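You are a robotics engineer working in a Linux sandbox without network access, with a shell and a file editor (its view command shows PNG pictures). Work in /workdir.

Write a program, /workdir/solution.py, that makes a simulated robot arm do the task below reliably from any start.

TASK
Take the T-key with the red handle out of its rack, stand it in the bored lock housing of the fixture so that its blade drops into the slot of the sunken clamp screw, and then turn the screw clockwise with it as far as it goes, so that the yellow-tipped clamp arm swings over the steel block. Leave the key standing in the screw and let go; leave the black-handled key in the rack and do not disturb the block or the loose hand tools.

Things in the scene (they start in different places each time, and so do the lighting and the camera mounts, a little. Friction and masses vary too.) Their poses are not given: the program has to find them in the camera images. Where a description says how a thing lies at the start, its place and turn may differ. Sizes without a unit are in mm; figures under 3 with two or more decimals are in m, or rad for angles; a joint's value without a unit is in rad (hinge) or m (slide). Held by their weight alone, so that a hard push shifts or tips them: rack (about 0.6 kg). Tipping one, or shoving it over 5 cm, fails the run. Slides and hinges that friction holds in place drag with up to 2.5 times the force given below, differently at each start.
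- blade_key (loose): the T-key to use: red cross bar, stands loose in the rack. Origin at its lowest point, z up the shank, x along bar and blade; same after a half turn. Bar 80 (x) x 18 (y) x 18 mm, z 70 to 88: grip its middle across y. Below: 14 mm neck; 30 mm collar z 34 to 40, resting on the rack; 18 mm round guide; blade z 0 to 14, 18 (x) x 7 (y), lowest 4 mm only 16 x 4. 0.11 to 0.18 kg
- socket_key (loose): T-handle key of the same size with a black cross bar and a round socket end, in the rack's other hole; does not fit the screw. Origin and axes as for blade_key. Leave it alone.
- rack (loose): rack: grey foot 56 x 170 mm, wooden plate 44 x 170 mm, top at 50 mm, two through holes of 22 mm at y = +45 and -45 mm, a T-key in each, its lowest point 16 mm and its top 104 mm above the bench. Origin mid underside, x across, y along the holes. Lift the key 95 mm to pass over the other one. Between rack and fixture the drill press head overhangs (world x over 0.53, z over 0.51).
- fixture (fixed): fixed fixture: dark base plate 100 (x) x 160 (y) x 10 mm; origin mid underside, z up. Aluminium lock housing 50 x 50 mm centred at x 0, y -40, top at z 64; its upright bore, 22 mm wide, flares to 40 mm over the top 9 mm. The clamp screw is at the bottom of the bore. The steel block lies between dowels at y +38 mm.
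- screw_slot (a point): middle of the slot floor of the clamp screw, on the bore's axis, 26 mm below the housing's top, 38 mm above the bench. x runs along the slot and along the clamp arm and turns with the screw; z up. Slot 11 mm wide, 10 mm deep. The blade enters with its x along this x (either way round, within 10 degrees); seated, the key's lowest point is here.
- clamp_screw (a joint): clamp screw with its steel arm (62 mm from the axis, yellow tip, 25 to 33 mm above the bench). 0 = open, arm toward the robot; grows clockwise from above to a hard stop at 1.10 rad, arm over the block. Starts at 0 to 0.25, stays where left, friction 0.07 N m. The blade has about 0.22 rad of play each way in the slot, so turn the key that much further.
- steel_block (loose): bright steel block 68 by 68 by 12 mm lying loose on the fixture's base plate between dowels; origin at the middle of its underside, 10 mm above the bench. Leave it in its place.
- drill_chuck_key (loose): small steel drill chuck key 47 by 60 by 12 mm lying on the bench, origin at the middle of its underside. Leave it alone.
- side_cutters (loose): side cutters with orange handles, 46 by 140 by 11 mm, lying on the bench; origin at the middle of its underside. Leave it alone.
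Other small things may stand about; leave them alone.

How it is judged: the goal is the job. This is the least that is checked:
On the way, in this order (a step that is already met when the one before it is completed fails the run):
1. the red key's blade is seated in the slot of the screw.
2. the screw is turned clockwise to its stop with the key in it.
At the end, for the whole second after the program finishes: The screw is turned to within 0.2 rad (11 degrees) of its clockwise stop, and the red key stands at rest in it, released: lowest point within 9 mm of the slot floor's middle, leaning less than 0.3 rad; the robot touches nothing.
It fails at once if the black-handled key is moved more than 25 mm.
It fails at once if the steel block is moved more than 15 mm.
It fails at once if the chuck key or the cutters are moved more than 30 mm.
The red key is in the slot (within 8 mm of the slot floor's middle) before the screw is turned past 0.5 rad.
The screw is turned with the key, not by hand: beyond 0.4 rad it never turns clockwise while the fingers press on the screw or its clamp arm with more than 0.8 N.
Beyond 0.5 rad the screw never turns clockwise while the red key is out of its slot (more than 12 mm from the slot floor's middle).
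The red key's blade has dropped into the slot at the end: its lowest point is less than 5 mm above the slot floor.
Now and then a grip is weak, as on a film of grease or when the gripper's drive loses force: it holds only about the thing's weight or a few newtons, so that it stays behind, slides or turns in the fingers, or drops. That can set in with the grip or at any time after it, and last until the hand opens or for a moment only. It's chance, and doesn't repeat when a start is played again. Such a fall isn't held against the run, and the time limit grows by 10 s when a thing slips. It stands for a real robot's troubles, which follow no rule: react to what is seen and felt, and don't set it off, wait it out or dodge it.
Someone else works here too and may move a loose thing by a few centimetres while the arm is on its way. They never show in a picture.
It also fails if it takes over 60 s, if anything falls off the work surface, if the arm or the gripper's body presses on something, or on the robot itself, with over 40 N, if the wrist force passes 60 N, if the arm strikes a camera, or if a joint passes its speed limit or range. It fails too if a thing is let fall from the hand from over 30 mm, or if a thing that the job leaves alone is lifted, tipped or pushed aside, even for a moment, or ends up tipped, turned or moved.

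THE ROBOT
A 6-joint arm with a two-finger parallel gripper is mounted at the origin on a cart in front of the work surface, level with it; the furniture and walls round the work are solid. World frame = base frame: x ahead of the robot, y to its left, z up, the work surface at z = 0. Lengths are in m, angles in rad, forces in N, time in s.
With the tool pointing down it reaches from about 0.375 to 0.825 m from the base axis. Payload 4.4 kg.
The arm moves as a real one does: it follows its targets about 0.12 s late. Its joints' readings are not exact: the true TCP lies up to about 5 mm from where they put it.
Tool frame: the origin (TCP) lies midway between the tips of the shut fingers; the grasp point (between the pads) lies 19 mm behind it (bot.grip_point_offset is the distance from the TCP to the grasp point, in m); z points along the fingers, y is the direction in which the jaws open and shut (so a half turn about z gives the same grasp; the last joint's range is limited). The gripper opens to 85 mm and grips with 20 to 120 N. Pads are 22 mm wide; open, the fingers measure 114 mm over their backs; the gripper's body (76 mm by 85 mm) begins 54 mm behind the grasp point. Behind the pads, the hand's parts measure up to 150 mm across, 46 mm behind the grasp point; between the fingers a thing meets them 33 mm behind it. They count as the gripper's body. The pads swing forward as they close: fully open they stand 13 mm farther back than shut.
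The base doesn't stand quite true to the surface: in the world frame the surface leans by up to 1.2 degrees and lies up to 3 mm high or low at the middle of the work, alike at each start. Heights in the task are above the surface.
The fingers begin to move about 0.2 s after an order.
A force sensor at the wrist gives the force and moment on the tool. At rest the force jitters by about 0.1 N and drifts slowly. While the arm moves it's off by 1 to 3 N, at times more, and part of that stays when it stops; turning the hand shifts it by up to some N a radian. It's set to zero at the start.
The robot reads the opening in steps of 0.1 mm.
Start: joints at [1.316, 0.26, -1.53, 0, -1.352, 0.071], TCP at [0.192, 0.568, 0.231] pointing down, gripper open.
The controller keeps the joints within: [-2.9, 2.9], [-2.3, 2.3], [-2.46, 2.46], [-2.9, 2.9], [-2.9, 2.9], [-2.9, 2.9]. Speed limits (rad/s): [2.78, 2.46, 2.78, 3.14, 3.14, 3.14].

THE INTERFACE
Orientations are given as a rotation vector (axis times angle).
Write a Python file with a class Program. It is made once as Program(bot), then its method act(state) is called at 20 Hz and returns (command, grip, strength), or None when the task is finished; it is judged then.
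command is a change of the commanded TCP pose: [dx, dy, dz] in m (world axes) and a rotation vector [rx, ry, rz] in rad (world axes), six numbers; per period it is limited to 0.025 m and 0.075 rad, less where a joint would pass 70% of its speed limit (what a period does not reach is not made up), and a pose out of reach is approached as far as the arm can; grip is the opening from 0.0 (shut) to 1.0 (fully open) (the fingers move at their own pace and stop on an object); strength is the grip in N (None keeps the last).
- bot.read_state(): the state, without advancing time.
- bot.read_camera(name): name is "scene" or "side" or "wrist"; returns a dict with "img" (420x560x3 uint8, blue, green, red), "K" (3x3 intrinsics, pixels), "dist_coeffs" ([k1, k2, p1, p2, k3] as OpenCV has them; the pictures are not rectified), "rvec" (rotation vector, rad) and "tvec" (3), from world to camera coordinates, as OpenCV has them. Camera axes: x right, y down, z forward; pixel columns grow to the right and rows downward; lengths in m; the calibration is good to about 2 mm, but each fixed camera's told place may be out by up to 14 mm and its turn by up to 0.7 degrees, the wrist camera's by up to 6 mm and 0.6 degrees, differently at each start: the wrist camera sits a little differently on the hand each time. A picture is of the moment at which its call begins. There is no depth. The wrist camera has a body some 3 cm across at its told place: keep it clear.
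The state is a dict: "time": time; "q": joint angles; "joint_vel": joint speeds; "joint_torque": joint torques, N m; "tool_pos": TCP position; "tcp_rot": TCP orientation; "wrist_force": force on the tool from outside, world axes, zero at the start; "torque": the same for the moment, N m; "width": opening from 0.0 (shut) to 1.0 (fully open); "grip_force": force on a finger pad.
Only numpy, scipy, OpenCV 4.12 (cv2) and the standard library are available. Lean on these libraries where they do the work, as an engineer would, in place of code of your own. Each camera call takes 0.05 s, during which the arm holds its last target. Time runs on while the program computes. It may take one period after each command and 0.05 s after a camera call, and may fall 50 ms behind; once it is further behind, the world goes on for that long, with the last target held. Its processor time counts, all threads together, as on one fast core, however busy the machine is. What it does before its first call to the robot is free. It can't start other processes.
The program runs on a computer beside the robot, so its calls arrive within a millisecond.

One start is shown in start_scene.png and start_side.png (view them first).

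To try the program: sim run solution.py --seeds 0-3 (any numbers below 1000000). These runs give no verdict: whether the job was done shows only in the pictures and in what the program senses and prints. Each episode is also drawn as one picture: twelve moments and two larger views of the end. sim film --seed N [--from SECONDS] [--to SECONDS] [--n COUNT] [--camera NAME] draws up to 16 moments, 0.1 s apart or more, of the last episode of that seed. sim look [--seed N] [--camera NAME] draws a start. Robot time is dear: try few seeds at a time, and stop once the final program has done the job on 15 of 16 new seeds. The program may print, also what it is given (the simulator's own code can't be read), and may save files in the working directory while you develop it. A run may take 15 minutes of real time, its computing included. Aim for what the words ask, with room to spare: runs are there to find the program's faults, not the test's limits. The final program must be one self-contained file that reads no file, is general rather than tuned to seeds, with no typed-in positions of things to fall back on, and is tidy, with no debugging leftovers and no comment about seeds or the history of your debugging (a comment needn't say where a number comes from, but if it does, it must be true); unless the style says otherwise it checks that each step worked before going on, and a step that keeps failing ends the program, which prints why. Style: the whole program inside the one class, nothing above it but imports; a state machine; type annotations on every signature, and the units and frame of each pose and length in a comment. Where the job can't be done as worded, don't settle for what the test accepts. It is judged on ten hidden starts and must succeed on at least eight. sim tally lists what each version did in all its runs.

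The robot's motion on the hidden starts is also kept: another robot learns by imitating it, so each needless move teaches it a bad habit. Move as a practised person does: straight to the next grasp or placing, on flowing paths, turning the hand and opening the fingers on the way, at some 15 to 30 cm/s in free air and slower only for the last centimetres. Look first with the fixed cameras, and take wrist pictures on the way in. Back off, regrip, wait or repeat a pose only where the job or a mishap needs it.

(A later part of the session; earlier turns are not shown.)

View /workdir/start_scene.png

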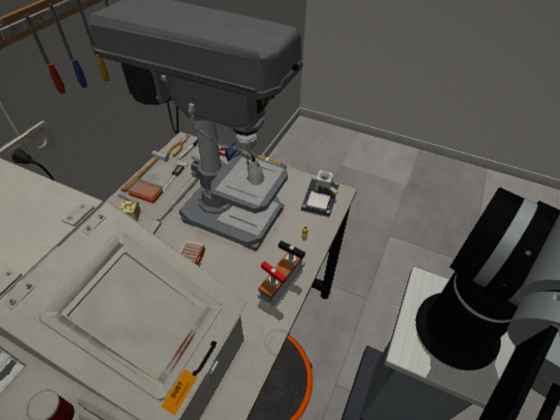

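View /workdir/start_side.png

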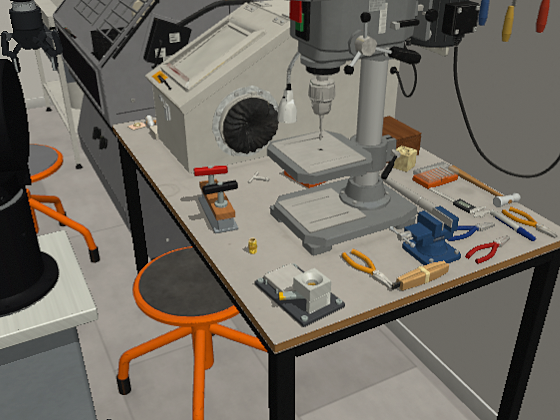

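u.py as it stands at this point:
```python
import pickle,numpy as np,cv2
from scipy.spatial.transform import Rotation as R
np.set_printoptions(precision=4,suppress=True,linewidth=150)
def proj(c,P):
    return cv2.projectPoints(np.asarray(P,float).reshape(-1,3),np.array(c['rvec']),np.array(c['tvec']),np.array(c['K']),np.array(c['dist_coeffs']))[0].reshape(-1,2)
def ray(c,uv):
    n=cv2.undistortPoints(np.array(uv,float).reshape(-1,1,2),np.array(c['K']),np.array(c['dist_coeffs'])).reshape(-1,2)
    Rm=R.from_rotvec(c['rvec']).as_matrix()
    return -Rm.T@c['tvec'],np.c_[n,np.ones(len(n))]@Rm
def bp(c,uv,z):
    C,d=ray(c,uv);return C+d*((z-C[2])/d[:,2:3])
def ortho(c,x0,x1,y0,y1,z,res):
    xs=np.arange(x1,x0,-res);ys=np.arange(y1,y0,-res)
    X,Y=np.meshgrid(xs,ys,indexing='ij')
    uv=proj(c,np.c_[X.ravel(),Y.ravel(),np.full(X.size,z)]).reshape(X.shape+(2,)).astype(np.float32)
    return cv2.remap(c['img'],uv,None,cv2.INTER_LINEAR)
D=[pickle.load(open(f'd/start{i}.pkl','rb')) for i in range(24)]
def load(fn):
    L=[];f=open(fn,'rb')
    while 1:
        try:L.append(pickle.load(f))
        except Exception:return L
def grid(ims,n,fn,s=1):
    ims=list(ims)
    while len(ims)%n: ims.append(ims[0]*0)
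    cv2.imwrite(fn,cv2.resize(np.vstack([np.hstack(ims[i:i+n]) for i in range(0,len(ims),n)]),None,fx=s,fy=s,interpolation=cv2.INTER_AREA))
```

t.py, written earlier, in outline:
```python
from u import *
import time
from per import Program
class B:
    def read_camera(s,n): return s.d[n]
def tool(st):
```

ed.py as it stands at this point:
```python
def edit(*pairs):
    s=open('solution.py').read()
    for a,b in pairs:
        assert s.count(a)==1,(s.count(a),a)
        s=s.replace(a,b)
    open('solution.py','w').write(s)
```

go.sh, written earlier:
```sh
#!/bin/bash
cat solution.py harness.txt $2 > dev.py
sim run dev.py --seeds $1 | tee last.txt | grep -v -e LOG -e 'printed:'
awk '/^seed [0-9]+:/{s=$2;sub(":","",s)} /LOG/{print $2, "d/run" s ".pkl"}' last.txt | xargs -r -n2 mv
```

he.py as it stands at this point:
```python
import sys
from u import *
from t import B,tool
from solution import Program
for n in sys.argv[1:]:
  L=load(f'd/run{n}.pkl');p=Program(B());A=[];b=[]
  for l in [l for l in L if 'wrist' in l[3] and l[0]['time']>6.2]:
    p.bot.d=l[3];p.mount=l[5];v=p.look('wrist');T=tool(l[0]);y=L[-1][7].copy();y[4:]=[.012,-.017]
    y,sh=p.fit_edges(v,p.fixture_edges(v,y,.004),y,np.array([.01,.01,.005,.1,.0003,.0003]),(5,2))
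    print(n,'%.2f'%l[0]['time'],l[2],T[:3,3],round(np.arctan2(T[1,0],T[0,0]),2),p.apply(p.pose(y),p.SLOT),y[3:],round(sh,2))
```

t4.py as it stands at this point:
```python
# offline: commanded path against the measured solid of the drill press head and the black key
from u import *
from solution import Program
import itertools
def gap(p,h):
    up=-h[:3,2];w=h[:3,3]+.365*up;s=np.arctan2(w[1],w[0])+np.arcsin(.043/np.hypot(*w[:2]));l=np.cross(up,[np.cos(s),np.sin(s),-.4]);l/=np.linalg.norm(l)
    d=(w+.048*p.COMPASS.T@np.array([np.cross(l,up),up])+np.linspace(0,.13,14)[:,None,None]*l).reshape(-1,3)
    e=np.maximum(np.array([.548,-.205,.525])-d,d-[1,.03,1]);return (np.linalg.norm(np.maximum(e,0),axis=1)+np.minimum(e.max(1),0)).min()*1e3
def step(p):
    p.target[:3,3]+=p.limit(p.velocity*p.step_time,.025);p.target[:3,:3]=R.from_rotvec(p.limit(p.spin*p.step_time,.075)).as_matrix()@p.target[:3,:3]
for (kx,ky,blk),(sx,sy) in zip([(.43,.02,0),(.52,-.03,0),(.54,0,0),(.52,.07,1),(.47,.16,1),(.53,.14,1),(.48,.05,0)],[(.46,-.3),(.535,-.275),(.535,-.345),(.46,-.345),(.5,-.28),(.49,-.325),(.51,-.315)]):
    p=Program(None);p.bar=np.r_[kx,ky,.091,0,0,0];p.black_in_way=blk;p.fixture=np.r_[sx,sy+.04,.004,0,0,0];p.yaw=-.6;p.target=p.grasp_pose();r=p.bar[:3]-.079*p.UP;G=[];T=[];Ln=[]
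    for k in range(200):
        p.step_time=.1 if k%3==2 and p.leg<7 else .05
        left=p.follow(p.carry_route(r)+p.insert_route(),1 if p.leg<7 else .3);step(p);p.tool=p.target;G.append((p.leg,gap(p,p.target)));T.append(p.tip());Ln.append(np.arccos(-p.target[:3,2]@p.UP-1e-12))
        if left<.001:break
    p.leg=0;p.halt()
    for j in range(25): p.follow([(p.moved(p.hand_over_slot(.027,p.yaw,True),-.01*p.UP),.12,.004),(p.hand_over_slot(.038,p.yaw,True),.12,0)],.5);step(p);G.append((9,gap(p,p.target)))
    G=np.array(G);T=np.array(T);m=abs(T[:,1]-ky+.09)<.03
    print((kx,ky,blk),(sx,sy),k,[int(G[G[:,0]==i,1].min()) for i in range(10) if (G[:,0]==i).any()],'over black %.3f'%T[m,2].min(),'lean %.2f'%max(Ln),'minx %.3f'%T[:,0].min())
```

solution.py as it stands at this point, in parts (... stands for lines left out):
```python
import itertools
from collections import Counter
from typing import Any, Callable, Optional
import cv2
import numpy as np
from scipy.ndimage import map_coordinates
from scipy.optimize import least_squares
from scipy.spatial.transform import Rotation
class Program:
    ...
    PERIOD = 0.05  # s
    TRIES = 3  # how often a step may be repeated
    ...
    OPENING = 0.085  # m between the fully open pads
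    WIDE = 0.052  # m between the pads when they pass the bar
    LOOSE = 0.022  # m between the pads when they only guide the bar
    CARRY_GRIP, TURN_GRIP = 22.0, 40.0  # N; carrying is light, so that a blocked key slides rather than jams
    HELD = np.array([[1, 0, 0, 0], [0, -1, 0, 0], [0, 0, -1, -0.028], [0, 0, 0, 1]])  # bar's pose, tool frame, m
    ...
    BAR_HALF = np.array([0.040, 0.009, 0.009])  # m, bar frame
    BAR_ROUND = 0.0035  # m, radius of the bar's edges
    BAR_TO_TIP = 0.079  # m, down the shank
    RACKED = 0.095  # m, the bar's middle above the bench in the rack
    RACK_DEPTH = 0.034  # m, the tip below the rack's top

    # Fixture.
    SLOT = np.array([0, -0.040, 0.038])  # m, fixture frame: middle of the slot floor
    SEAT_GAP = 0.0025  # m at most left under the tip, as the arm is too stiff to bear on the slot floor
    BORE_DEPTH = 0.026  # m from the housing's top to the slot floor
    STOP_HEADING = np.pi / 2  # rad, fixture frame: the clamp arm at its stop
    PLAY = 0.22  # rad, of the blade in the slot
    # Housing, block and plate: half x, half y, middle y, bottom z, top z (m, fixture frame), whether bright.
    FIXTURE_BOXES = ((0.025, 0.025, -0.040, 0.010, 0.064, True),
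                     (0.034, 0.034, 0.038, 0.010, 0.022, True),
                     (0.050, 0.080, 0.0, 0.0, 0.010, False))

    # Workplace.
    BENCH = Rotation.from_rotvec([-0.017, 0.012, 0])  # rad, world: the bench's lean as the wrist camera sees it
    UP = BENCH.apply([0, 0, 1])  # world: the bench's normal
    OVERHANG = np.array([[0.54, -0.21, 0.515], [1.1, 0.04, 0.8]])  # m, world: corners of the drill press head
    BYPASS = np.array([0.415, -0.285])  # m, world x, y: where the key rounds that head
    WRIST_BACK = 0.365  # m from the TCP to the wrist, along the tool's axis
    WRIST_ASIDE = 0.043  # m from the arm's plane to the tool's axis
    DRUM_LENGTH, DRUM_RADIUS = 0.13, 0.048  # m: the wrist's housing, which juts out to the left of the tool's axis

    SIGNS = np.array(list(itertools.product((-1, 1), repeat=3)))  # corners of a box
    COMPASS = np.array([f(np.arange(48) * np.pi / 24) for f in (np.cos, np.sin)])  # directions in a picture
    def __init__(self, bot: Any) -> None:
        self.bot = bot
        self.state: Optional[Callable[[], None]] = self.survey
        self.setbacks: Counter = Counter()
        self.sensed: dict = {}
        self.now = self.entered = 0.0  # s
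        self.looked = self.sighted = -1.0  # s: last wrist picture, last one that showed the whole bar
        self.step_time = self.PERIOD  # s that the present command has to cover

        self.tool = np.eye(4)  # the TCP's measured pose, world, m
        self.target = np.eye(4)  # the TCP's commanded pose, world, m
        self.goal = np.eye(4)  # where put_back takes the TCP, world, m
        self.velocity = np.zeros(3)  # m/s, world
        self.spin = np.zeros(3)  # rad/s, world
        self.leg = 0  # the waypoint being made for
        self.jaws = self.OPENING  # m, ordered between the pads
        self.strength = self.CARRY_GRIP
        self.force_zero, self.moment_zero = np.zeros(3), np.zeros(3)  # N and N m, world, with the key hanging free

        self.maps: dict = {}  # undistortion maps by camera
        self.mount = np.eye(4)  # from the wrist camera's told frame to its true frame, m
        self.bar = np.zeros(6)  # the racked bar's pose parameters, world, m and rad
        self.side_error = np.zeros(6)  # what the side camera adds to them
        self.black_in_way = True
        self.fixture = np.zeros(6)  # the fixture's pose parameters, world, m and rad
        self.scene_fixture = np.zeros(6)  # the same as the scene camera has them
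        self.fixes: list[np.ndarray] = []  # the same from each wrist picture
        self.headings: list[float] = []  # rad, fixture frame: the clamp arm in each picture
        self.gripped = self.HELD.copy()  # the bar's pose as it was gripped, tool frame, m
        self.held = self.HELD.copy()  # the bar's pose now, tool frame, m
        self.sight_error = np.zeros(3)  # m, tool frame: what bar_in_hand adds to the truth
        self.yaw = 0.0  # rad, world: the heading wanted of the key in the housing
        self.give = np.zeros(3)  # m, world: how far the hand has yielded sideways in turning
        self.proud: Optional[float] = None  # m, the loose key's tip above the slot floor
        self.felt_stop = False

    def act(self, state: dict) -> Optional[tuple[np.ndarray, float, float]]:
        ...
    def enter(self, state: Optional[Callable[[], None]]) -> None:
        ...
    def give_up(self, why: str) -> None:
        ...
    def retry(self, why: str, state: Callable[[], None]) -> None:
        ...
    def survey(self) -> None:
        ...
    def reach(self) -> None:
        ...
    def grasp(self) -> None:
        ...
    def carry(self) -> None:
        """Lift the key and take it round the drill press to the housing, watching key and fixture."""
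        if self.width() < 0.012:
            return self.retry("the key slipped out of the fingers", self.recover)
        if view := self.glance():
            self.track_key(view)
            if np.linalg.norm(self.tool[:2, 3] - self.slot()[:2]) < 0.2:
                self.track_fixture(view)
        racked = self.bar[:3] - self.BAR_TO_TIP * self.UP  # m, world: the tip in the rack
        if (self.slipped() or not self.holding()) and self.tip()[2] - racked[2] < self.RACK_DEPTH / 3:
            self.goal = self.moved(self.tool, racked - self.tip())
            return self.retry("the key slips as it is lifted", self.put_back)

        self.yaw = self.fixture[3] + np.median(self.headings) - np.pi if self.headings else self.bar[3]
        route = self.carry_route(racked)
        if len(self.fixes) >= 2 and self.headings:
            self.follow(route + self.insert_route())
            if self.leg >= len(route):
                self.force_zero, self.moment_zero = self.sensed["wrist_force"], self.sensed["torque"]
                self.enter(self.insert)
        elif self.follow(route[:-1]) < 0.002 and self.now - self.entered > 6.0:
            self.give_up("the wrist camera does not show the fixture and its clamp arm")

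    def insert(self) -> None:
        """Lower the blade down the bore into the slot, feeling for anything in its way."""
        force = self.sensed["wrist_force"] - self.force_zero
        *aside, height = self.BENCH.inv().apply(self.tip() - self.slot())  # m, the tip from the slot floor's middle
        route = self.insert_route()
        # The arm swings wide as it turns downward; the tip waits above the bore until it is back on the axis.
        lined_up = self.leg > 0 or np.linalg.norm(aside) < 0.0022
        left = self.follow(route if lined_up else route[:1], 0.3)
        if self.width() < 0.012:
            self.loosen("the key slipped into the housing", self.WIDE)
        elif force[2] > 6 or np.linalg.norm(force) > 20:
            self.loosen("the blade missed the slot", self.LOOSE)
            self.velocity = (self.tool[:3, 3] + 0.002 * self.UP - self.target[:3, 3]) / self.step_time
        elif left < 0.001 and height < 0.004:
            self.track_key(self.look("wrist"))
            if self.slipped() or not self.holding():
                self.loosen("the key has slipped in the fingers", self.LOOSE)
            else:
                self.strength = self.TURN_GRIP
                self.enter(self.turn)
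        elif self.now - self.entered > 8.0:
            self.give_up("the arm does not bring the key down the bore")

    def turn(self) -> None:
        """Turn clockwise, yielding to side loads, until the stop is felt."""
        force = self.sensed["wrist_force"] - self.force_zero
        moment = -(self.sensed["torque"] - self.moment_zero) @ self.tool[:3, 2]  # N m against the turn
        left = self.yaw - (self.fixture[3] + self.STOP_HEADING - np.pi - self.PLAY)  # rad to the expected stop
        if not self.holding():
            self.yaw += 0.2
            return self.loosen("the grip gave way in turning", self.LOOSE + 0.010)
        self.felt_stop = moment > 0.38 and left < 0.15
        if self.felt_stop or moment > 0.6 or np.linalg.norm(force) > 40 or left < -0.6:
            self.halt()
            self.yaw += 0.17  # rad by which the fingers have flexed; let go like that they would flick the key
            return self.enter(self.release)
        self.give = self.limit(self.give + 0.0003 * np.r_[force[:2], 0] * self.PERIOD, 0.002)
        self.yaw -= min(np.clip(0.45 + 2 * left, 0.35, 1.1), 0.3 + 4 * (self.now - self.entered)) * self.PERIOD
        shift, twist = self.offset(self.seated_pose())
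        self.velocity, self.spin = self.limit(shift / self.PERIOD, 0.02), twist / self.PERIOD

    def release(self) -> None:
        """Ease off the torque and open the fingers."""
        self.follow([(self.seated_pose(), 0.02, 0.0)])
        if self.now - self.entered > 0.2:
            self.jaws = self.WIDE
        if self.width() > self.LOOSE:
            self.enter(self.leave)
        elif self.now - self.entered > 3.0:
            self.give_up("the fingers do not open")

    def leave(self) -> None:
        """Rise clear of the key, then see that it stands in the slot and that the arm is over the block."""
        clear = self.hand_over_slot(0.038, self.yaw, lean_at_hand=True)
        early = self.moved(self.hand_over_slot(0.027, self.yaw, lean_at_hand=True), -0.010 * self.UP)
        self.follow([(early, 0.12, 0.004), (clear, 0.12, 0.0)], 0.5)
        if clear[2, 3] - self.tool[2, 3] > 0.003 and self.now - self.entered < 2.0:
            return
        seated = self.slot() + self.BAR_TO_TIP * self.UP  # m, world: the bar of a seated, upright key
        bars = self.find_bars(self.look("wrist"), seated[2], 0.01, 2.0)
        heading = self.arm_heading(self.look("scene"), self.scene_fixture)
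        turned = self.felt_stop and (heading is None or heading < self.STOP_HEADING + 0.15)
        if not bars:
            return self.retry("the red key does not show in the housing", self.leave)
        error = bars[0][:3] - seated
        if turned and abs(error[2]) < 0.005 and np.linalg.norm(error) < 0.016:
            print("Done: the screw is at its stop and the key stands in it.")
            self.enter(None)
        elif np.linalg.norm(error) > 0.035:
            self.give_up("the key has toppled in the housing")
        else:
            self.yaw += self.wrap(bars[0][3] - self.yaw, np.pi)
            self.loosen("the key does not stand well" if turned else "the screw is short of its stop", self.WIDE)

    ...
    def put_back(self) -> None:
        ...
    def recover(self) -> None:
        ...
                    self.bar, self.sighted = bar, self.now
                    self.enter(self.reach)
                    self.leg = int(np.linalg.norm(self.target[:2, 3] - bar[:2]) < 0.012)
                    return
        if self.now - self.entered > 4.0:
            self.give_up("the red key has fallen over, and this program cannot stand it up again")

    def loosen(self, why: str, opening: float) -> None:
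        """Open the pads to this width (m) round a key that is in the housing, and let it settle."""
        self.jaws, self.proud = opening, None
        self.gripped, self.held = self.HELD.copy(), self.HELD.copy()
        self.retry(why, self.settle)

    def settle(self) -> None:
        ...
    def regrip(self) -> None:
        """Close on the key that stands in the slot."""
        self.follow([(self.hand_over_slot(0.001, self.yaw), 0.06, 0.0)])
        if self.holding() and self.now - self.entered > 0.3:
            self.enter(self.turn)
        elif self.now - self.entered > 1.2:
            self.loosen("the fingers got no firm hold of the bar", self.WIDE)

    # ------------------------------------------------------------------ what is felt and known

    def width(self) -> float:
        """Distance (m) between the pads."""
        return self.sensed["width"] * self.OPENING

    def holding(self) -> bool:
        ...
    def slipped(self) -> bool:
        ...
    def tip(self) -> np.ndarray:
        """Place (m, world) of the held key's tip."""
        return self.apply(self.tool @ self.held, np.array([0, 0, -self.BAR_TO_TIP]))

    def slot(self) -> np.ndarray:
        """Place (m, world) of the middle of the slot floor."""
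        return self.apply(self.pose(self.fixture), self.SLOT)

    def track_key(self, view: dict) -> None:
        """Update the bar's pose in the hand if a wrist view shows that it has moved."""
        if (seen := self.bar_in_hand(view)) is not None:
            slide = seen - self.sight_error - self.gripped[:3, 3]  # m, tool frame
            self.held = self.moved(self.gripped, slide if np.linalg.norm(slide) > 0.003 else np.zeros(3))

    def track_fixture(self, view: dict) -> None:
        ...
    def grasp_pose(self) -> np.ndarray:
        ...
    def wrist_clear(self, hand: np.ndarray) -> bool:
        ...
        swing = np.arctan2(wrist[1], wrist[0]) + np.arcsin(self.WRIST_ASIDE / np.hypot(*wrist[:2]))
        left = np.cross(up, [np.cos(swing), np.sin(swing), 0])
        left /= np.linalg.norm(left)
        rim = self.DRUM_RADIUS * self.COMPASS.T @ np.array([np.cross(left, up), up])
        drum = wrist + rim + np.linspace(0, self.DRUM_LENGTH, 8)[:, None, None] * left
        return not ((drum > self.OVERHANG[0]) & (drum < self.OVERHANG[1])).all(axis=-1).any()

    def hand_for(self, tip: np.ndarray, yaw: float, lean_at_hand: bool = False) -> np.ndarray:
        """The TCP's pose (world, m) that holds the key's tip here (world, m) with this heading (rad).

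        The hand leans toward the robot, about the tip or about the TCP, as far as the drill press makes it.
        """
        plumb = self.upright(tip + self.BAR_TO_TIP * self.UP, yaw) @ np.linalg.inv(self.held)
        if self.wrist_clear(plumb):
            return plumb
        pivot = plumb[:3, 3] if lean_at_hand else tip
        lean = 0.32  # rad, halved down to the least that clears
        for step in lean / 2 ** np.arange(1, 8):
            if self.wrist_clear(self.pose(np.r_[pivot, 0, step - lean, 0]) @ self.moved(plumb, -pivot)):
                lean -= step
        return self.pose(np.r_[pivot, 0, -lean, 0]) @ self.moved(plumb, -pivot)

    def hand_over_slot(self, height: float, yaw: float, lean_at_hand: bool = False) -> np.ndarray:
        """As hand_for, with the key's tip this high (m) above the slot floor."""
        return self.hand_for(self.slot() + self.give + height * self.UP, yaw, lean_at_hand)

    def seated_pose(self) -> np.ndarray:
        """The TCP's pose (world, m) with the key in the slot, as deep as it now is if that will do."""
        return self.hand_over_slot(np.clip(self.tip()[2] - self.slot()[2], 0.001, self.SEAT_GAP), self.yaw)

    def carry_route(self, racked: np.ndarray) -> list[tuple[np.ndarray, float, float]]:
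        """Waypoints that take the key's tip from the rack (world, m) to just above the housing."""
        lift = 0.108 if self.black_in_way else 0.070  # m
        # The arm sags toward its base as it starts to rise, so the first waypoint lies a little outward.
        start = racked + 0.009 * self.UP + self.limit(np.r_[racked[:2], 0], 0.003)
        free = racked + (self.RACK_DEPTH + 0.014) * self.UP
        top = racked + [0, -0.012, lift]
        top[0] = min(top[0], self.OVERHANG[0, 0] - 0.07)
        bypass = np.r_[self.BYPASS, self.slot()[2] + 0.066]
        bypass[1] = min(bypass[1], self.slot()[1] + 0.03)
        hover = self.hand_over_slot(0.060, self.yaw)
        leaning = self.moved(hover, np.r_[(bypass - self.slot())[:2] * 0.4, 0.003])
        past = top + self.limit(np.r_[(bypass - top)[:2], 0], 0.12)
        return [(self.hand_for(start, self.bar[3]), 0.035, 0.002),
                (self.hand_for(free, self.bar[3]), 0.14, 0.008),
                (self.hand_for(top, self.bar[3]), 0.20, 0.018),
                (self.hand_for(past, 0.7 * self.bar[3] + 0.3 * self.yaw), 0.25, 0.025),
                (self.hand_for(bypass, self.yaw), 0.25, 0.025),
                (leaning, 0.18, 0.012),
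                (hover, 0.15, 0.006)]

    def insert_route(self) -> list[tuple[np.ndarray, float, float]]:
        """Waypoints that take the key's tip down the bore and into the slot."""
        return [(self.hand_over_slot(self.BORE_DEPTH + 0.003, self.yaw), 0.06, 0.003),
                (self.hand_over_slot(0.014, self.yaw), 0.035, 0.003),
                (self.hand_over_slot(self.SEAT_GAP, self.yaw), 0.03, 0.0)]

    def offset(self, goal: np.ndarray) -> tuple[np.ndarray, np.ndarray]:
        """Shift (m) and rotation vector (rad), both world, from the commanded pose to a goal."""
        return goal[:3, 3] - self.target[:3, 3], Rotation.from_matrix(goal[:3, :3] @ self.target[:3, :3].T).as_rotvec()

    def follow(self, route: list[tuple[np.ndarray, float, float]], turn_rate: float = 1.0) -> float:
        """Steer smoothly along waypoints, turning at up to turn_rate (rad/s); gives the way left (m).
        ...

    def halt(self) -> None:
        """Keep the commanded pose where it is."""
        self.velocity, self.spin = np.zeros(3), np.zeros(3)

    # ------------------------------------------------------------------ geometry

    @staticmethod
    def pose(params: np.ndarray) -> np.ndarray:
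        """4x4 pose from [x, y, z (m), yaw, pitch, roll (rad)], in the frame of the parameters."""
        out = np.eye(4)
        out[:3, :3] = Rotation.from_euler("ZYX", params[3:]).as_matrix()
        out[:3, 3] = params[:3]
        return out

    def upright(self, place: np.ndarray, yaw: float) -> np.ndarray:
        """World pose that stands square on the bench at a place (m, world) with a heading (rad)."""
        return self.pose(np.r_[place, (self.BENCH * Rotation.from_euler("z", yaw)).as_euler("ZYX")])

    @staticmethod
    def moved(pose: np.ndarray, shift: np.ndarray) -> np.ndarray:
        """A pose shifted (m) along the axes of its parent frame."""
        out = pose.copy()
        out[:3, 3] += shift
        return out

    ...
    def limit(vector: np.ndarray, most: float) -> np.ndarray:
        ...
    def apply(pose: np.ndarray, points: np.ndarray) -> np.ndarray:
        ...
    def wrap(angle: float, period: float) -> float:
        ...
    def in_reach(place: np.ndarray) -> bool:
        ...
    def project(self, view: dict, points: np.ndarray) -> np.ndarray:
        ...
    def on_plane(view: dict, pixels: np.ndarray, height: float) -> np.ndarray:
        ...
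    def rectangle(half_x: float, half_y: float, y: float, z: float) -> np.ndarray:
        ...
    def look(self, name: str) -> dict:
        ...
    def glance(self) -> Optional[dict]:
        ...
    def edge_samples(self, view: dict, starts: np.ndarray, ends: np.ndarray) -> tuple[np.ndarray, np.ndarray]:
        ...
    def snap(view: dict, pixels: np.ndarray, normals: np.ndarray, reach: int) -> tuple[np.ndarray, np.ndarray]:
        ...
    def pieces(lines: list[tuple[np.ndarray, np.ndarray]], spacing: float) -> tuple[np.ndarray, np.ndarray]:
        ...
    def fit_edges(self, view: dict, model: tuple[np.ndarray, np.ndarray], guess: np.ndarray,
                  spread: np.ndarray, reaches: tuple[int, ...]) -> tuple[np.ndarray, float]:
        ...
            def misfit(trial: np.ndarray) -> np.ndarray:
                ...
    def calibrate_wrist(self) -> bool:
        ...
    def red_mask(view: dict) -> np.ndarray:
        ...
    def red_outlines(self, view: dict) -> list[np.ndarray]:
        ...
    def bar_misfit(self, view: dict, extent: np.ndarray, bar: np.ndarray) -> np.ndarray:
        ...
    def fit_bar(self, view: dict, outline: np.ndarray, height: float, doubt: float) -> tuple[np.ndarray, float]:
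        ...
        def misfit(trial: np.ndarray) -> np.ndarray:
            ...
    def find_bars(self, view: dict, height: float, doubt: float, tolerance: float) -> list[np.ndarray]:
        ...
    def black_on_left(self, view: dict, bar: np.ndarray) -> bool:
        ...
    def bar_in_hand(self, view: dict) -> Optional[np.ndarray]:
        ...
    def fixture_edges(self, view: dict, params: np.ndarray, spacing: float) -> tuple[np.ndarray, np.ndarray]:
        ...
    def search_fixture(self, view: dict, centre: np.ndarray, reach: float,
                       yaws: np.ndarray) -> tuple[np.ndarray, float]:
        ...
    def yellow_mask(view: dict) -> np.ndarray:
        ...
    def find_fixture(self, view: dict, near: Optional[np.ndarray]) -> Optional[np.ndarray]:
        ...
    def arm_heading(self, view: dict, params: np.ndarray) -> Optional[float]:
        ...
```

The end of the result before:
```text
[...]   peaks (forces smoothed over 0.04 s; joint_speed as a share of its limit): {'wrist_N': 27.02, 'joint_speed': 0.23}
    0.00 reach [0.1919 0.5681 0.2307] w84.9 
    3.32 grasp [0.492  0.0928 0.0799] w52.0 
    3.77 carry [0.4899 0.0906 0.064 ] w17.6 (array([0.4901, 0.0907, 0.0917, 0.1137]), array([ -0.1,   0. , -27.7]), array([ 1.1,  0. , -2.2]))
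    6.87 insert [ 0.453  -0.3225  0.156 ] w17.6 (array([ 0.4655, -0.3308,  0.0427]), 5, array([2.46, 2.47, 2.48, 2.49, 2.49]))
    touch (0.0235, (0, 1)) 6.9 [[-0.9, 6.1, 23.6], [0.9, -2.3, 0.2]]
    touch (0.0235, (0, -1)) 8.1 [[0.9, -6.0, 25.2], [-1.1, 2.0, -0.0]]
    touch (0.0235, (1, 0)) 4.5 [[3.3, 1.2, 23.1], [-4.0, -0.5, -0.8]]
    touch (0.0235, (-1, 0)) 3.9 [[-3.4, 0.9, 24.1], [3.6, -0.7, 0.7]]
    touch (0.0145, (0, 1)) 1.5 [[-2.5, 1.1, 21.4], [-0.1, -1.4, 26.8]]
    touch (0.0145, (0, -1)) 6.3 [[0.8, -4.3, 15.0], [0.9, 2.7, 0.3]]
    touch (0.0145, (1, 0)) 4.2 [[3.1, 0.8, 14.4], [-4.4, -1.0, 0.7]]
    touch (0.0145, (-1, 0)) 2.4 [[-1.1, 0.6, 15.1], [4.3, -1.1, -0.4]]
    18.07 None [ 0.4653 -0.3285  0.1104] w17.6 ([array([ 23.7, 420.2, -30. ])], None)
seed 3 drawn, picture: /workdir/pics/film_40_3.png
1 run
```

```bash
cd /workdir; python3 - <<'E'
from u import *
from t import tool
L=load('d/run3.pkl');L=[l for l in L if l[0]['time']>9.3];f0=np.mean([l[0]['wrist_force'] for l in L[:6]],0);m0=np.mean([l[0]['torque'] for l in L[:6]],0)
for l in L:
    f=l[0]['wrist_force']-f0;m=l[0]['torque']-m0
    if np.linalg.norm(f)>3.5: print(round(l[0]['time'],2),f.round(1),m.round(2),(np.cross(f,m)/(f@f)).round(3))
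E
python3 - <<'E'
from ed import edit
s=open('solution.py').read()
def between(a,b): return s[s.index(a):s.index(b)]
edit(
(between('    def insert(self)','    def leave(self)'),'''    def insert(self) -> None:
        """Lower the blade down the bore into the slot in one steady move, feeling for anything in its way."""
        force = self.sensed["wrist_force"] - self.force_zero
        left = self.follow([(self.hand_over_slot(self.SEAT_GAP, self.yaw), self.descent, 0.0)], 0.3)
        if self.width() < 0.012:
            self.retry("the key slipped out over the housing", self.leave)
        elif left < 0.001 and self.height() < 0.004:
            self.track_key(self.look("wrist"))
            if self.holding() and not self.slipped() and not self.dodge.any():
                self.strength = self.TURN_GRIP
                self.enter(self.turn)
            else:
                self.loosen("the key has shifted in the fingers", self.LOOSE)
        elif force[2] > 6 or np.linalg.norm(force) > 20:
            if self.height() > self.BORE_DEPTH - self.BLADE_LENGTH - 0.003:
                self.dodge += self.off_rim(force)
                self.retry("the key caught on the rim of the bore", self.back_off)
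            else:
                self.loosen("the blade missed the slot", self.LOOSE)
            self.velocity = (self.tool[2, 3] + 0.002 - self.target[2, 3]) / self.step_time * self.UP
        elif self.now - self.entered > 8.0:
            self.give_up("the arm does not bring the key down the bore")

    def turn(self) -> None:
        """Turn clockwise about the tool's axis until the stop is felt."""
        force = self.sensed["wrist_force"] - self.force_zero
        moment = -(self.sensed["torque"] - self.moment_zero) @ self.tool[:3, 2]  # N m against the turn
        left = self.yaw - (self.fixture[3] + self.STOP_HEADING - np.pi - self.PLAY)  # rad to the expected stop
        if not self.holding():
            self.yaw += 0.2
            return self.loosen("the grip gave way in turning", self.LOOSE + 0.010)
        # Once the arm has come to rest it is held just there: its joints, creeping on, would lift the blade.
        if self.now - self.entered < 0.3:
            self.goal = self.hand_over_slot(self.SEAT_GAP, self.yaw)
        elif self.now - self.entered < 0.45 and self.height() < 0.0025:
            self.goal = self.tool.copy()
        self.felt_stop = moment > 0.38 and left < 0.15
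        if self.felt_stop or moment > 0.6 or np.linalg.norm(force) > 45 or left < -0.6:
            self.halt()
            self.yaw += 0.17  # rad by which the fingers have flexed; let go like that they would flick the key
            return self.enter(self.release)
        self.yaw -= min(np.clip(0.5 + 2 * left, 0.4, 1.1), 0.3 + 4 * (self.now - self.entered)) * self.PERIOD
        shift, twist = self.offset(self.headed(self.goal, self.yaw))
        self.velocity, self.spin = self.limit(shift / self.PERIOD, 0.02), twist / self.PERIOD

    def release(self) -> None:
        """Ease off the torque and open the fingers."""
        self.follow([(self.headed(self.goal, self.yaw), 0.02, 0.0)])
        if self.now - self.entered > 0.2:
            self.jaws = self.WIDE
        if self.width() > self.LOOSE:
            self.enter(self.leave)
        elif self.now - self.entered > 3.0:
            self.give_up("the fingers do not open")

'''),
('''        clear = self.hand_over_slot(0.038,''','''        self.jaws, self.held = self.WIDE, self.HELD.copy()
        clear = self.hand_over_slot(0.038,'''),
('''        elif np.linalg.norm(error) > 0.035:
            self.give_up("the key has toppled in the housing")''','''        elif np.linalg.norm(error[:2]) > 0.025 or abs(error[2]) > 0.014:
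            self.give_up("the key has not dropped into the bore")'''),
(between('    def loosen(self','    # ------------------------------------------------------------------ what is felt'),'''    def back_off(self) -> None:
        """Lift the key off the rim and line it up afresh."""
        if self.width() < 0.012:
            return self.retry("the key slipped out over the housing", self.leave)
        if view := self.glance():
            self.track_key(view)
        if self.follow([(self.hover_pose(), 0.08, 0.0)], 0.5) < 0.002 and self.height() > self.BORE_DEPTH + 0.008:
            self.descent = 0.025
            self.enter(self.insert)

    def loosen(self, why: str, opening: float) -> None:
        """Open the pads to this width (m) round a key that is in the bore, and let it settle."""
        self.jaws, self.dodge = opening, np.zeros(3)
        self.gripped, self.held = self.HELD.copy(), self.HELD.copy()
        self.retry(why, self.settle)

    def settle(self) -> None:
        """Bring the open hand to the seated key's bar; if the blade rides on the screw, rock it until it drops in."""
        waited = self.now - self.entered
        if waited > 10.0:
            return self.give_up("the key will not settle in the slot")
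        if self.width() < self.LOOSE - 0.001:
            return self.halt()
        rock = 0.5 * np.sin(1.5 * max(0.0, waited - 2.0))  # rad
        if rock:
            self.jaws = self.LOOSE
        self.follow([(self.hand_over_slot(self.SEAT_GAP, self.yaw + rock), 0.06, 0.0)], 0.8)
        if waited > 0.5 and self.height() < 0.004 and (view := self.glance()):
            if (seen := self.bar_in_hand(view)) is not None:
                bar = self.apply(self.tool, seen - self.sight_error)  # m, world
                if abs(bar[2] - self.BAR_TO_TIP - self.slot()[2]) < 0.004:
                    self.yaw += rock
                    self.jaws, self.strength = 0.0, self.TURN_GRIP
                    self.enter(self.regrip)

    def regrip(self) -> None:
        """Close on the key that stands in the slot."""
        self.follow([(self.hand_over_slot(self.SEAT_GAP, self.yaw), 0.06, 0.0)])
        if self.holding() and self.now - self.entered > 0.3:
            self.enter(self.turn)
        elif self.now - self.entered > 1.2:
            self.loosen("the fingers got no firm hold of the bar", self.WIDE)

'''),
('''    def track_key(''','''    def height(self) -> float:
        """Height (m) of the held key's tip above the slot floor."""
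        return float((self.tip() - self.slot()) @ self.UP)

    def off_rim(self, force: np.ndarray) -> np.ndarray:
        """Level shift (m, world) that takes the key off the rim, which pushes on it with this force (N, world)."""
        if force[2] < 6:
            return self.limit(np.r_[force[:2], 0], 0.001)
        sensor = self.tool[:3, 3] - self.SENSOR_BACK * self.tool[:3, 2]
        mouth = self.slot() + self.BORE_DEPTH * self.UP
        on_line = sensor + np.cross(force, self.sensed["torque"] - self.moment_zero) / (force @ force)
        contact = on_line + force * (mouth[2] - on_line[2]) / force[2] - mouth
        outward = contact / np.linalg.norm(contact)
        sway = (self.tip() - self.slot() - self.dodge) @ outward  # m of the miss that the arm's own sway explains
        return -outward * np.clip(contact @ outward - 0.009 - sway, 0.0, 0.006)

    def track_key('''),
(between('    def hand_for(','    def carry_route('),'''    def hand_for(self, tip: np.ndarray, yaw: float) -> np.ndarray:
        """The TCP's pose (world, m) that holds the key upright with its tip here (world, m) and this heading (rad)."""
        return self.upright(tip + self.BAR_TO_TIP * self.UP, yaw) @ np.linalg.inv(self.held)

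    def leant(self, hand: np.ndarray, pivot: np.ndarray, lean: float) -> np.ndarray:
        """A TCP pose (world, m) leant toward the robot (rad) about a pivot (world, m)."""
        return self.pose(np.r_[pivot, 0, -lean, 0]) @ self.moved(hand, -pivot)

    def least_lean(self, hand: np.ndarray, pivot: np.ndarray) -> float:
        """The least lean (rad) of a TCP pose about a pivot (both world, m) that keeps the wrist clear."""
        if self.wrist_clear(hand):
            return 0.0
        lean = 0.32
        for step in lean / 2 ** np.arange(1, 8):
            if self.wrist_clear(self.leant(hand, pivot, lean - step)):
                lean -= step
        return lean

    def clear_hand_for(self, tip: np.ndarray, yaw: float, lean_at_hand: bool = False) -> np.ndarray:
        """As hand_for, but leant about the tip, or about the TCP, as far as the drill press requires."""
        hand = self.hand_for(tip, yaw)
        pivot = hand[:3, 3] if lean_at_hand else tip
        return self.leant(hand, pivot, self.least_lean(hand, pivot))

    def hand_over_slot(self, height: float, yaw: float, lean_at_hand: bool = False) -> np.ndarray:
        """As clear_hand_for, with the key's tip this high (m) above the slot floor."""
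        return self.clear_hand_for(self.slot() + self.dodge + height * self.UP, yaw, lean_at_hand)

    def hover_pose(self) -> np.ndarray:
        """The TCP's pose (world, m) from which the key goes down the bore, coming upright at a steady rate.

        The lean keeps the wrist clear all the way down. A little is always kept: with it no big joint
        has to reverse as the hand turns downward, which would swing the tip wide of the bore.
        """
        floor = self.slot() + self.dodge  # m, world
        lean = 0.09
        for height in (0.022, 0.030, self.HOVER):
            tip = floor + height * self.UP
            lean = max(lean, self.least_lean(self.hand_for(tip, self.yaw), tip) * self.HOVER / height)
        return self.leant(self.hand_for(floor + self.HOVER * self.UP, self.yaw), floor + 0.040 * self.UP, min(lean, 0.4))

'''),
("hover = self.hand_over_slot(0.060, self.yaw)","hover = self.hover_pose()"),
("self.slot()[2] + 0.066]","self.slot()[2] + self.HOVER + 0.018]"),
("* 0.4, 0.003])","* 0.4, 0.012])"),
("(hover, 0.15, 0.006)","(hover, 0.10, 0.003)"),
("(self.hand_for(start,","(self.clear_hand_for(start,"),("(self.hand_for(free,","(self.clear_hand_for(free,"),("(self.hand_for(top,","(self.clear_hand_for(top,"),("(self.hand_for(past,","(self.clear_hand_for(past,"),("(self.hand_for(bypass,","(self.clear_hand_for(bypass,"),
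(between('    def insert_route(','    def offset('),''),
("self.follow(route + self.insert_route())","self.follow(route + [(self.hand_over_slot(self.SEAT_GAP, self.yaw), self.descent, 0.0)])"),
("        if view := self.glance():\n            self.track_key(view)\n            if np.linalg.norm(self.tool[:2, 3] - self.slot()[:2]) < 0.2:","        away = np.linalg.norm((self.tip() - self.slot())[:2])  # m, level\n        if away > 0.025 and (view := self.glance()):\n            self.track_key(view)\n            if away < 0.2:"),
(between("        self.give = np.zeros(3)  #","        self.felt_stop = False"),'''        self.dodge = np.zeros(3)  # m, world: correction of the aim after the key has caught on the rim
        self.descent = 0.035  # m/s down the bore
'''),
("# where put_back takes the TCP, world, m","# the TCP pose that the present state holds or makes for, world, m"),
("SEAT_GAP = 0.0025  # m at most left","SEAT_GAP = 0.0012  # m left"),
("    STOP_HEADING =","    HOVER = 0.046  # m, the tip above the slot floor where the descent begins\n    STOP_HEADING ="),
("    RACKED =","    BLADE_LENGTH = 0.014  # m from the tip to the round guide\n    RACKED ="),
("    HELD =","    SENSOR_BACK = 0.195  # m from the TCP to the force sensor, along the tool's axis\n    HELD ="),
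('''    @staticmethod
    def limit(''','''    def headed(self, hand: np.ndarray, yaw: float) -> np.ndarray:
        """A downward TCP pose (world, m) turned about its own axis to a heading (rad, world)."""
        return hand @ self.pose(np.r_[0, 0, 0, np.arctan2(hand[1, 0], hand[0, 0]) - yaw, 0, 0])

    @staticmethod
    def limit('''),
("[[0.54, -0.21, 0.515]","[[0.54, -0.21, 0.518]"),
)
E
sed -i 's/p.insert_route()/[(p.hand_over_slot(.0012,p.yaw),.035,0)]/' t4.py; python3 t4.py
cat > ins.py <<'E'
import sys
from u import *
from t import tool
from solution import Program
p=Program(None)
for n in sys.argv[1:]:
  L=load(f'd/run{n}.pkl');p.fixture=L[-1][7];A=[]
  for l in L:
    if l[2]!='insert':
        if A:break
        continue
    p.held=l[6];p.tool=T=tool(l[0]);h=p.height();e=p.tip()-T[:3,2]*max(0,.026-h)-p.slot()-p.UP*max(h,.026)
    A.append([h*1e3,e@T[:3,0]*1e3,e@T[:3,1]*1e3])
  if not A: print(n,'-');continue
  A=np.array(A)[::-1];H=[]
  for l in L:
    if l[2]=='turn':p.held=l[6];p.tool=tool(l[0]);H.append(p.height()*1e3)
  F={}
  for l in L:F[l[2]]=max(F.get(l[2],0),int(np.linalg.norm(l[0]['wrist_force'])))
  print(n,*['%d:(%.1f,%.1f)'%(h,np.interp(h,A[:,0],A[:,1]),np.interp(h,A[:,0],A[:,2])) for h in(38,32,26,22,17,12,6)],'turn h',np.round([min(H[6:]),max(H[6:])],1) if len(H)>6 else '',{k:v for k,v in F.items() if v>5},'cpu %.3f'%max(l[8] for l in L[1:]))
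E
./go.sh 1-4;python3 ins.py 1 2 3 4
```

```text
10.62 [-1.2 -3.4  0.1] [-0.77  0.25  0.  ] [-0.002 -0.004 -0.225]
10.67 [-1.3 -3.7  0.1] [-0.86  0.32  0.  ] [-0.003 -0.006 -0.235]
10.72 [-1.3 -3.6  0.1] [-0.83  0.3   0.01] [-0.003 -0.003 -0.23 ]
10.77 [-1.2 -3.5  0.2] [-0.85  0.3   0.01] [-0.006 -0.011 -0.239]
10.82 [-1.2 -3.5  0.2] [-0.84  0.3   0.01] [-0.006 -0.011 -0.238]
10.87 [-1.2 -3.5  0. ] [-0.82  0.28  0.01] [-0.003 -0.001 -0.232]
13.57 [-3.4  2.2 -0.8] [ 0.5   0.83 -0.02] [ 0.035 -0.027 -0.231]
13.62 [-3.8  2.1 -0.3] [ 0.56  1.03 -0.03] [ 0.015 -0.017 -0.264]
13.67 [-3.5  2.1 -0. ] [ 0.51  0.97 -0.04] [-0.004 -0.009 -0.269]
13.72 [-3.6  2.4 -0. ] [ 0.56  0.98 -0.03] [-0.002 -0.007 -0.256]
13.77 [-3.7  2.4 -0. ] [ 0.56  0.97 -0.04] [-0.004 -0.008 -0.254]
13.82 [-3.6  2.4  0. ] [ 0.57  0.98 -0.03] [-0.006 -0.006 -0.264]
13.87 [-3.8  2.5 -0.8] [ 0.58  0.99 -0.02] [ 0.034 -0.026 -0.247]
13.92 [-3.1  2.5 -0.5] [ 0.58  0.88 -0.02] [ 0.021 -0.021 -0.257]
14.52 [ 2.2 -2.9  0.7] [-0.73 -0.55  0.01] [ 0.026 -0.04  -0.242]
14.57 [ 3.3 -3.9  0.6] [-0.92 -0.78  0.03] [ 0.013 -0.025 -0.232]
14.62 [ 2.7 -3.5 -0.6] [-0.84 -0.67  0.03] [-0.025  0.021 -0.243]
14.67 [ 2.5 -3.5  0.3] [-0.86 -0.64  0.02] [ 0.004 -0.015 -0.25 ]
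14.72 [ 2.4 -3.4  0.2] [-0.87 -0.64  0.02] [ 0.003 -0.013 -0.257]
14.77 [ 2.3 -3.5  0.1] [-0.86 -0.64  0.04] [-0.003 -0.011 -0.253]
14.82 [ 2.4 -3.5  0.1] [-0.87 -0.63  0.02] [ 0.001 -0.011 -0.255]
15.02 [-1.1 -1.  26.8] [-0.17  0.32 -0.02] [-0.012 -0.006 -0.001]
15.07 [-2.4 -1.3 27.6] [-0.16  0.75  0.01] [-0.027 -0.006 -0.003]
16.22 [3.5 2.8 0.7] [ 0.72 -0.74  0.01] [ 0.025  0.021 -0.226]
16.27 [3.8 3.5 0.7] [ 0.89 -0.86  0.02] [ 0.025  0.02  -0.233]
16.32 [3.7 3.5 0.6] [ 0.85 -0.83  0.03] [ 0.022  0.014 -0.23 ]
16.37 [3.7 3.5 0.6] [ 0.84 -0.84  0.02] [ 0.02   0.015 -0.23 ]
16.42 [3.7 3.5 0.6] [ 0.85 -0.83  0.01] [ 0.021  0.018 -0.232]
16.47 [3.7 3.5 0.6] [ 0.86 -0.84  0.01] [ 0.02   0.016 -0.234]
16.52 [3.  2.7 0.3] [ 0.71 -0.71  0.01] [ 0.014  0.01  -0.247]
17.27 [-4.   2.1  0.7] [ 0.48  1.11 -0.03] [-0.042  0.011 -0.26 ]
17.32 [-3.7  2.6  0.7] [ 0.62  0.94 -0.02] [-0.032  0.017 -0.242]
17.37 [-4.4  2.5  1.3] [ 0.57  1.11 -0.03] [-0.057  0.023 -0.23 ]
17.42 [-4.4  2.6  0.6] [ 0.55  1.06 -0.02] [-0.025  0.009 -0.23 ]
17.47 [-4.4  2.5  0.4] [ 0.55  1.06 -0.03] [-0.02   0.003 -0.231]
17.52 [-4.4  2.6  0.4] [ 0.56  1.06 -0.04] [-0.022  0.003 -0.233]
17.57 [-4.4  2.6  0.5] [ 0.55  1.05 -0.02] [-0.021  0.005 -0.23 ]
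17.62 [-4.4  2.5  0.3] [ 0.54  1.04 -0.03] [-0.013  0.001 -0.23 ]
17.67 [-3.8  1.6 -0.1] [ 0.45  0.98 -0.03] [ 0.004 -0.01  -0.258]
17.92 [ 2.5 -3.6 -0.4] [-0.95 -0.54  0.01] [-0.015  0.019 -0.245]
17.97 [ 2.8 -4.6 -0.3] [-1.11 -0.61  0.02] [-0.01   0.01  -0.233]
18.02 [ 2.4 -4.6 -0.3] [-1.08 -0.56  0.02] [-0.009  0.009 -0.233]
18.07 [ 2.2 -4.4  0.6] [-0.98 -0.49  0.02] [ 0.009 -0.026 -0.22 ]
(0.43, 0.02, 0) (0.46, -0.3) 61 [94, 79, 72, 62, 27, 27, 18, 13, 8] over black 0.084 lean 0.09 minx 0.416
(0.52, -0.03, 0) (0.535, -0.275) 71 [43, 14, 9, 30, 24, 26, 65, 3, 4] over black 0.083 lean 0.40 minx 0.420
(0.54, 0, 0) (0.535, -0.345) 77 [40, 10, 6, 34, 20, 20, 19, 6, 7] over black 0.083 lean 0.14 minx 0.419
(0.52, 0.07, 1) (0.46, -0.345) 71 [65, 52, 49, 36, 20, 21, 40, 31, 25] over black 0.123 lean 0.09 minx 0.418
(0.47, 0.16, 1) (0.5, -0.28) 78 [159, 155, 144, 44, 25, 27, 42, 7, 6] over black 0.125 lean 0.25 minx 0.418
(0.53, 0.14, 1) (0.49, -0.325) 77 [122, 115, 115, 43, 24, 24, 24, 5, 7] over black 0.122 lean 0.13 minx 0.418
(0.48, 0.05, 0) (0.51, -0.315) 70 [68, 50, 42, 33, 24, 26, 55, 3, 5] over black 0.083 lean 0.32 minx 0.417
seed 1: stopped at 8.56 s: the program stopped with an error, or used up its computing time (8.56 s, 0.16 s of it while the program computed)
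  peaks (forces smoothed over 0.04 s; joint_speed as a share of its limit): {'wrist_N': 4.92, 'joint_speed': 0.29}
    Traceback (most recent call last):
      File "/workdir/dev.py", line 890, in act
        if nm(before)!=nm(s.state): print('%.2f'%st['time'],nm(s.state),st['tool_pos'],'w%.1f'%(st['width']*85),s.extra())
                                                                                                                ~~~~~~~^^
      File "/workdir/dev.py", line 898, in extra
        if n in('turn','release','settle','regrip'): return ((s.tip()-s.slot())*1e3).round(1),round(s.yaw-s.fixture[3]+np.pi/2+.22,2),(s.sensed['wrist_force']-s.force_zero).round(1),s.sensed['torque'][2].round(2),(s.give*1e3).round(1),s.proud
                                                                                                                                                                                                                      ^^^^^^
    AttributeError: 'Program' object has no attribute 'give'
    0.00 reach [0.1919 0.5681 0.2307] w84.9 
    3.21 grasp [0.4708 0.0901 0.0822] w52.0 
    3.66 carry [0.4691 0.0881 0.0634] w17.6 (array([0.4695, 0.0882, 0.0913, 0.069 ]), array([  0.1,   0. , -27.9]), array([ 1.1,  0. , -3.1]))
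    7.11 insert [ 0.4896 -0.2798  0.14  ] w17.6 (array([ 0.5227, -0.2798,  0.041 ]), 6, array([2.4 , 2.42, 2.42, 2.42, 2.43, 2.43]))
    Trying again: the key has shifted in the fingers.
seed 2: stopped at 8.03 s: the program stopped with an error, or used up its computing time (8.03 s, 0.18 s of it while the program computed)
  peaks (forces smoothed over 0.04 s; joint_speed as a share of its limit): {'wrist_N': 4.57, 'joint_speed': 0.25}
    Traceback (most recent call last):
      File "/workdir/dev.py", line 890, in act
        if nm(before)!=nm(s.state): print('%.2f'%st['time'],nm(s.state),st['tool_pos'],'w%.1f'%(st['width']*85),s.extra())
                                                                                                                ~~~~~~~^^
      File "/workdir/dev.py", line 898, in extra
        if n in('turn','release','settle','regrip'): return ((s.tip()-s.slot())*1e3).round(1),round(s.yaw-s.fixture[3]+np.pi/2+.22,2),(s.sensed['wrist_force']-s.force_zero).round(1),s.sensed['torque'][2].round(2),(s.give*1e3).round(1),s.proud
                                                                                                                                                                                                                      ^^^^^^
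    AttributeError: 'Program' object has no attribute 'give'
    0.00 reach [0.1919 0.5681 0.2307] w84.9 
    3.43 grasp [0.4519 0.0358 0.0831] w52.0 
    3.88 carry [0.4485 0.035  0.0633] w17.6 (array([ 0.4495,  0.0356,  0.0919, -0.0591]), array([  0.6,   0. , -28.6]), array([ 1.1,  0. , -3.1]))
    6.58 insert [ 0.4701 -0.3185  0.1441] w17.6 (array([ 0.4849, -0.3242,  0.0423]), 5, array([2.61, 2.63, 2.65, 2.64, 2.63]))
seed 3: stopped at 10.19 s: the program stopped with an error, or used up its computing time (10.19 s, 0.14 s of it while the program computed)
  peaks (forces smoothed over 0.04 s; joint_speed as a share of its limit): {'wrist_N': 2.41, 'joint_speed': 0.23}
    Traceback (most recent call last):
      File "/workdir/dev.py", line 890, in act
        if nm(before)!=nm(s.state): print('%.2f'%st['time'],nm(s.state),st['tool_pos'],'w%.1f'%(st['width']*85),s.extra())
                                                                                                                ~~~~~~~^^
      File "/workdir/dev.py", line 898, in extra
        if n in('turn','release','settle','regrip'): return ((s.tip()-s.slot())*1e3).round(1),round(s.yaw-s.fixture[3]+np.pi/2+.22,2),(s.sensed['wrist_force']-s.force_zero).round(1),s.sensed['torque'][2].round(2),(s.give*1e3).round(1),s.proud
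                                                                                                                                                                                                                      ^^^^^^
    AttributeError: 'Program' object has no attribute 'give'
    0.00 reach [0.1919 0.5681 0.2307] w84.9 
    3.24 grasp [0.4919 0.0928 0.0799] w52.0 
    3.69 carry [0.4899 0.0906 0.064 ] w17.6 (array([0.4901, 0.0907, 0.0917, 0.1134]), array([ -0.1,   0. , -27.7]), array([ 1.1,  0. , -2.1]))
    Trying again: the key slips as it is lifted.
    4.04 put_back [0.4894 0.0904 0.0641] w17.8 
    4.09 recover [0.4876 0.0899 0.0646] w17.8 
    4.74 reach [0.4908 0.0903 0.0889] w52.0 
    5.24 grasp [0.4947 0.0915 0.0784] w52.0 
    5.69 carry [0.4895 0.0901 0.062 ] w17.6 (array([0.4911, 0.0916, 0.0918, 0.1145]), array([  1.3,   0. , -29.9]), array([ 1. ,  0. , -1.9]))
    8.79 insert [ 0.4543 -0.323   0.1433] w17.6 (array([ 0.4654, -0.3311,  0.042 ]), 4, array([2.46, 2.47, 2.47, 2.49]))
seed 4: stopped at 8.65 s: the program stopped with an error, or used up its computing time (8.65 s, 0.15 s of it while the program computed)
  peaks (forces smoothed over 0.04 s; joint_speed as a share of its limit): {'wrist_N': 2.66, 'joint_speed': 0.23}
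    Traceback (most recent call last):
      File "/workdir/dev.py", line 890, in act
        if nm(before)!=nm(s.state): print('%.2f'%st['time'],nm(s.state),st['tool_pos'],'w%.1f'%(st['width']*85),s.extra())
                                                                                                                ~~~~~~~^^
      File "/workdir/dev.py", line 898, in extra
        if n in('turn','release','settle','regrip'): return ((s.tip()-s.slot())*1e3).round(1),round(s.yaw-s.fixture[3]+np.pi/2+.22,2),(s.sensed['wrist_force']-s.force_zero).round(1),s.sensed['torque'][2].round(2),(s.give*1e3).round(1),s.proud
                                                                                                                                                                                                                      ^^^^^^
    AttributeError: 'Program' object has no attribute 'give'
    0.00 reach [0.1919 0.5681 0.2307] w84.9 
    3.25 grasp [0.4936 0.0903 0.0803] w52.0 
    3.70 carry [0.4912 0.0879 0.0623] w17.6 (array([ 0.4916,  0.088 ,  0.0902, -0.0111]), array([  0.1,   0. , -27.9]), array([ 1.5,  0. , -3.8]))
    7.25 insert [ 0.5066 -0.3339  0.1378] w17.6 (array([ 0.5273, -0.3381,  0.0418]), 5, array([2.6 , 2.62, 2.62, 2.61]))
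seed 1 drawn, picture: /workdir/pics/film_44_1.png
seed 2 drawn, picture: /workdir/pics/film_44_2.png
seed 3 drawn, picture: /workdir/pics/film_44_3.png
seed 4 drawn, picture: /workdir/pics/film_44_4.png
4 run
1 38:(0.3,0.8) 32:(-0.8,0.6) 26:(-2.2,0.6) 22:(-2.8,0.9) 17:(-1.9,0.8) 12:(-1.6,0.7) 6:(-1.2,0.3) turn h  {} cpu 0.029
2 38:(-1.5,0.5) 32:(0.6,-0.3) 26:(-0.8,-0.1) 22:(-1.6,0.1) 17:(-1.2,0.2) 12:(-0.6,0.0) 6:(-0.4,-0.1) turn h  {} cpu 0.033
3 38:(-4.4,-0.2) 32:(-0.4,0.6) 26:(-1.4,0.2) 22:(-2.0,0.2) 17:(-1.4,0.1) 12:(-0.4,-0.1) 6:(-0.0,-0.2) turn h  {} cpu 0.029
4 38:(0.2,-0.7) 32:(-0.4,-0.3) 26:(-0.7,-0.0) 22:(-1.0,0.2) 17:(-0.9,0.3) 12:(-0.8,0.2) 6:(-0.5,-0.0) turn h  {} cpu 0.034
```

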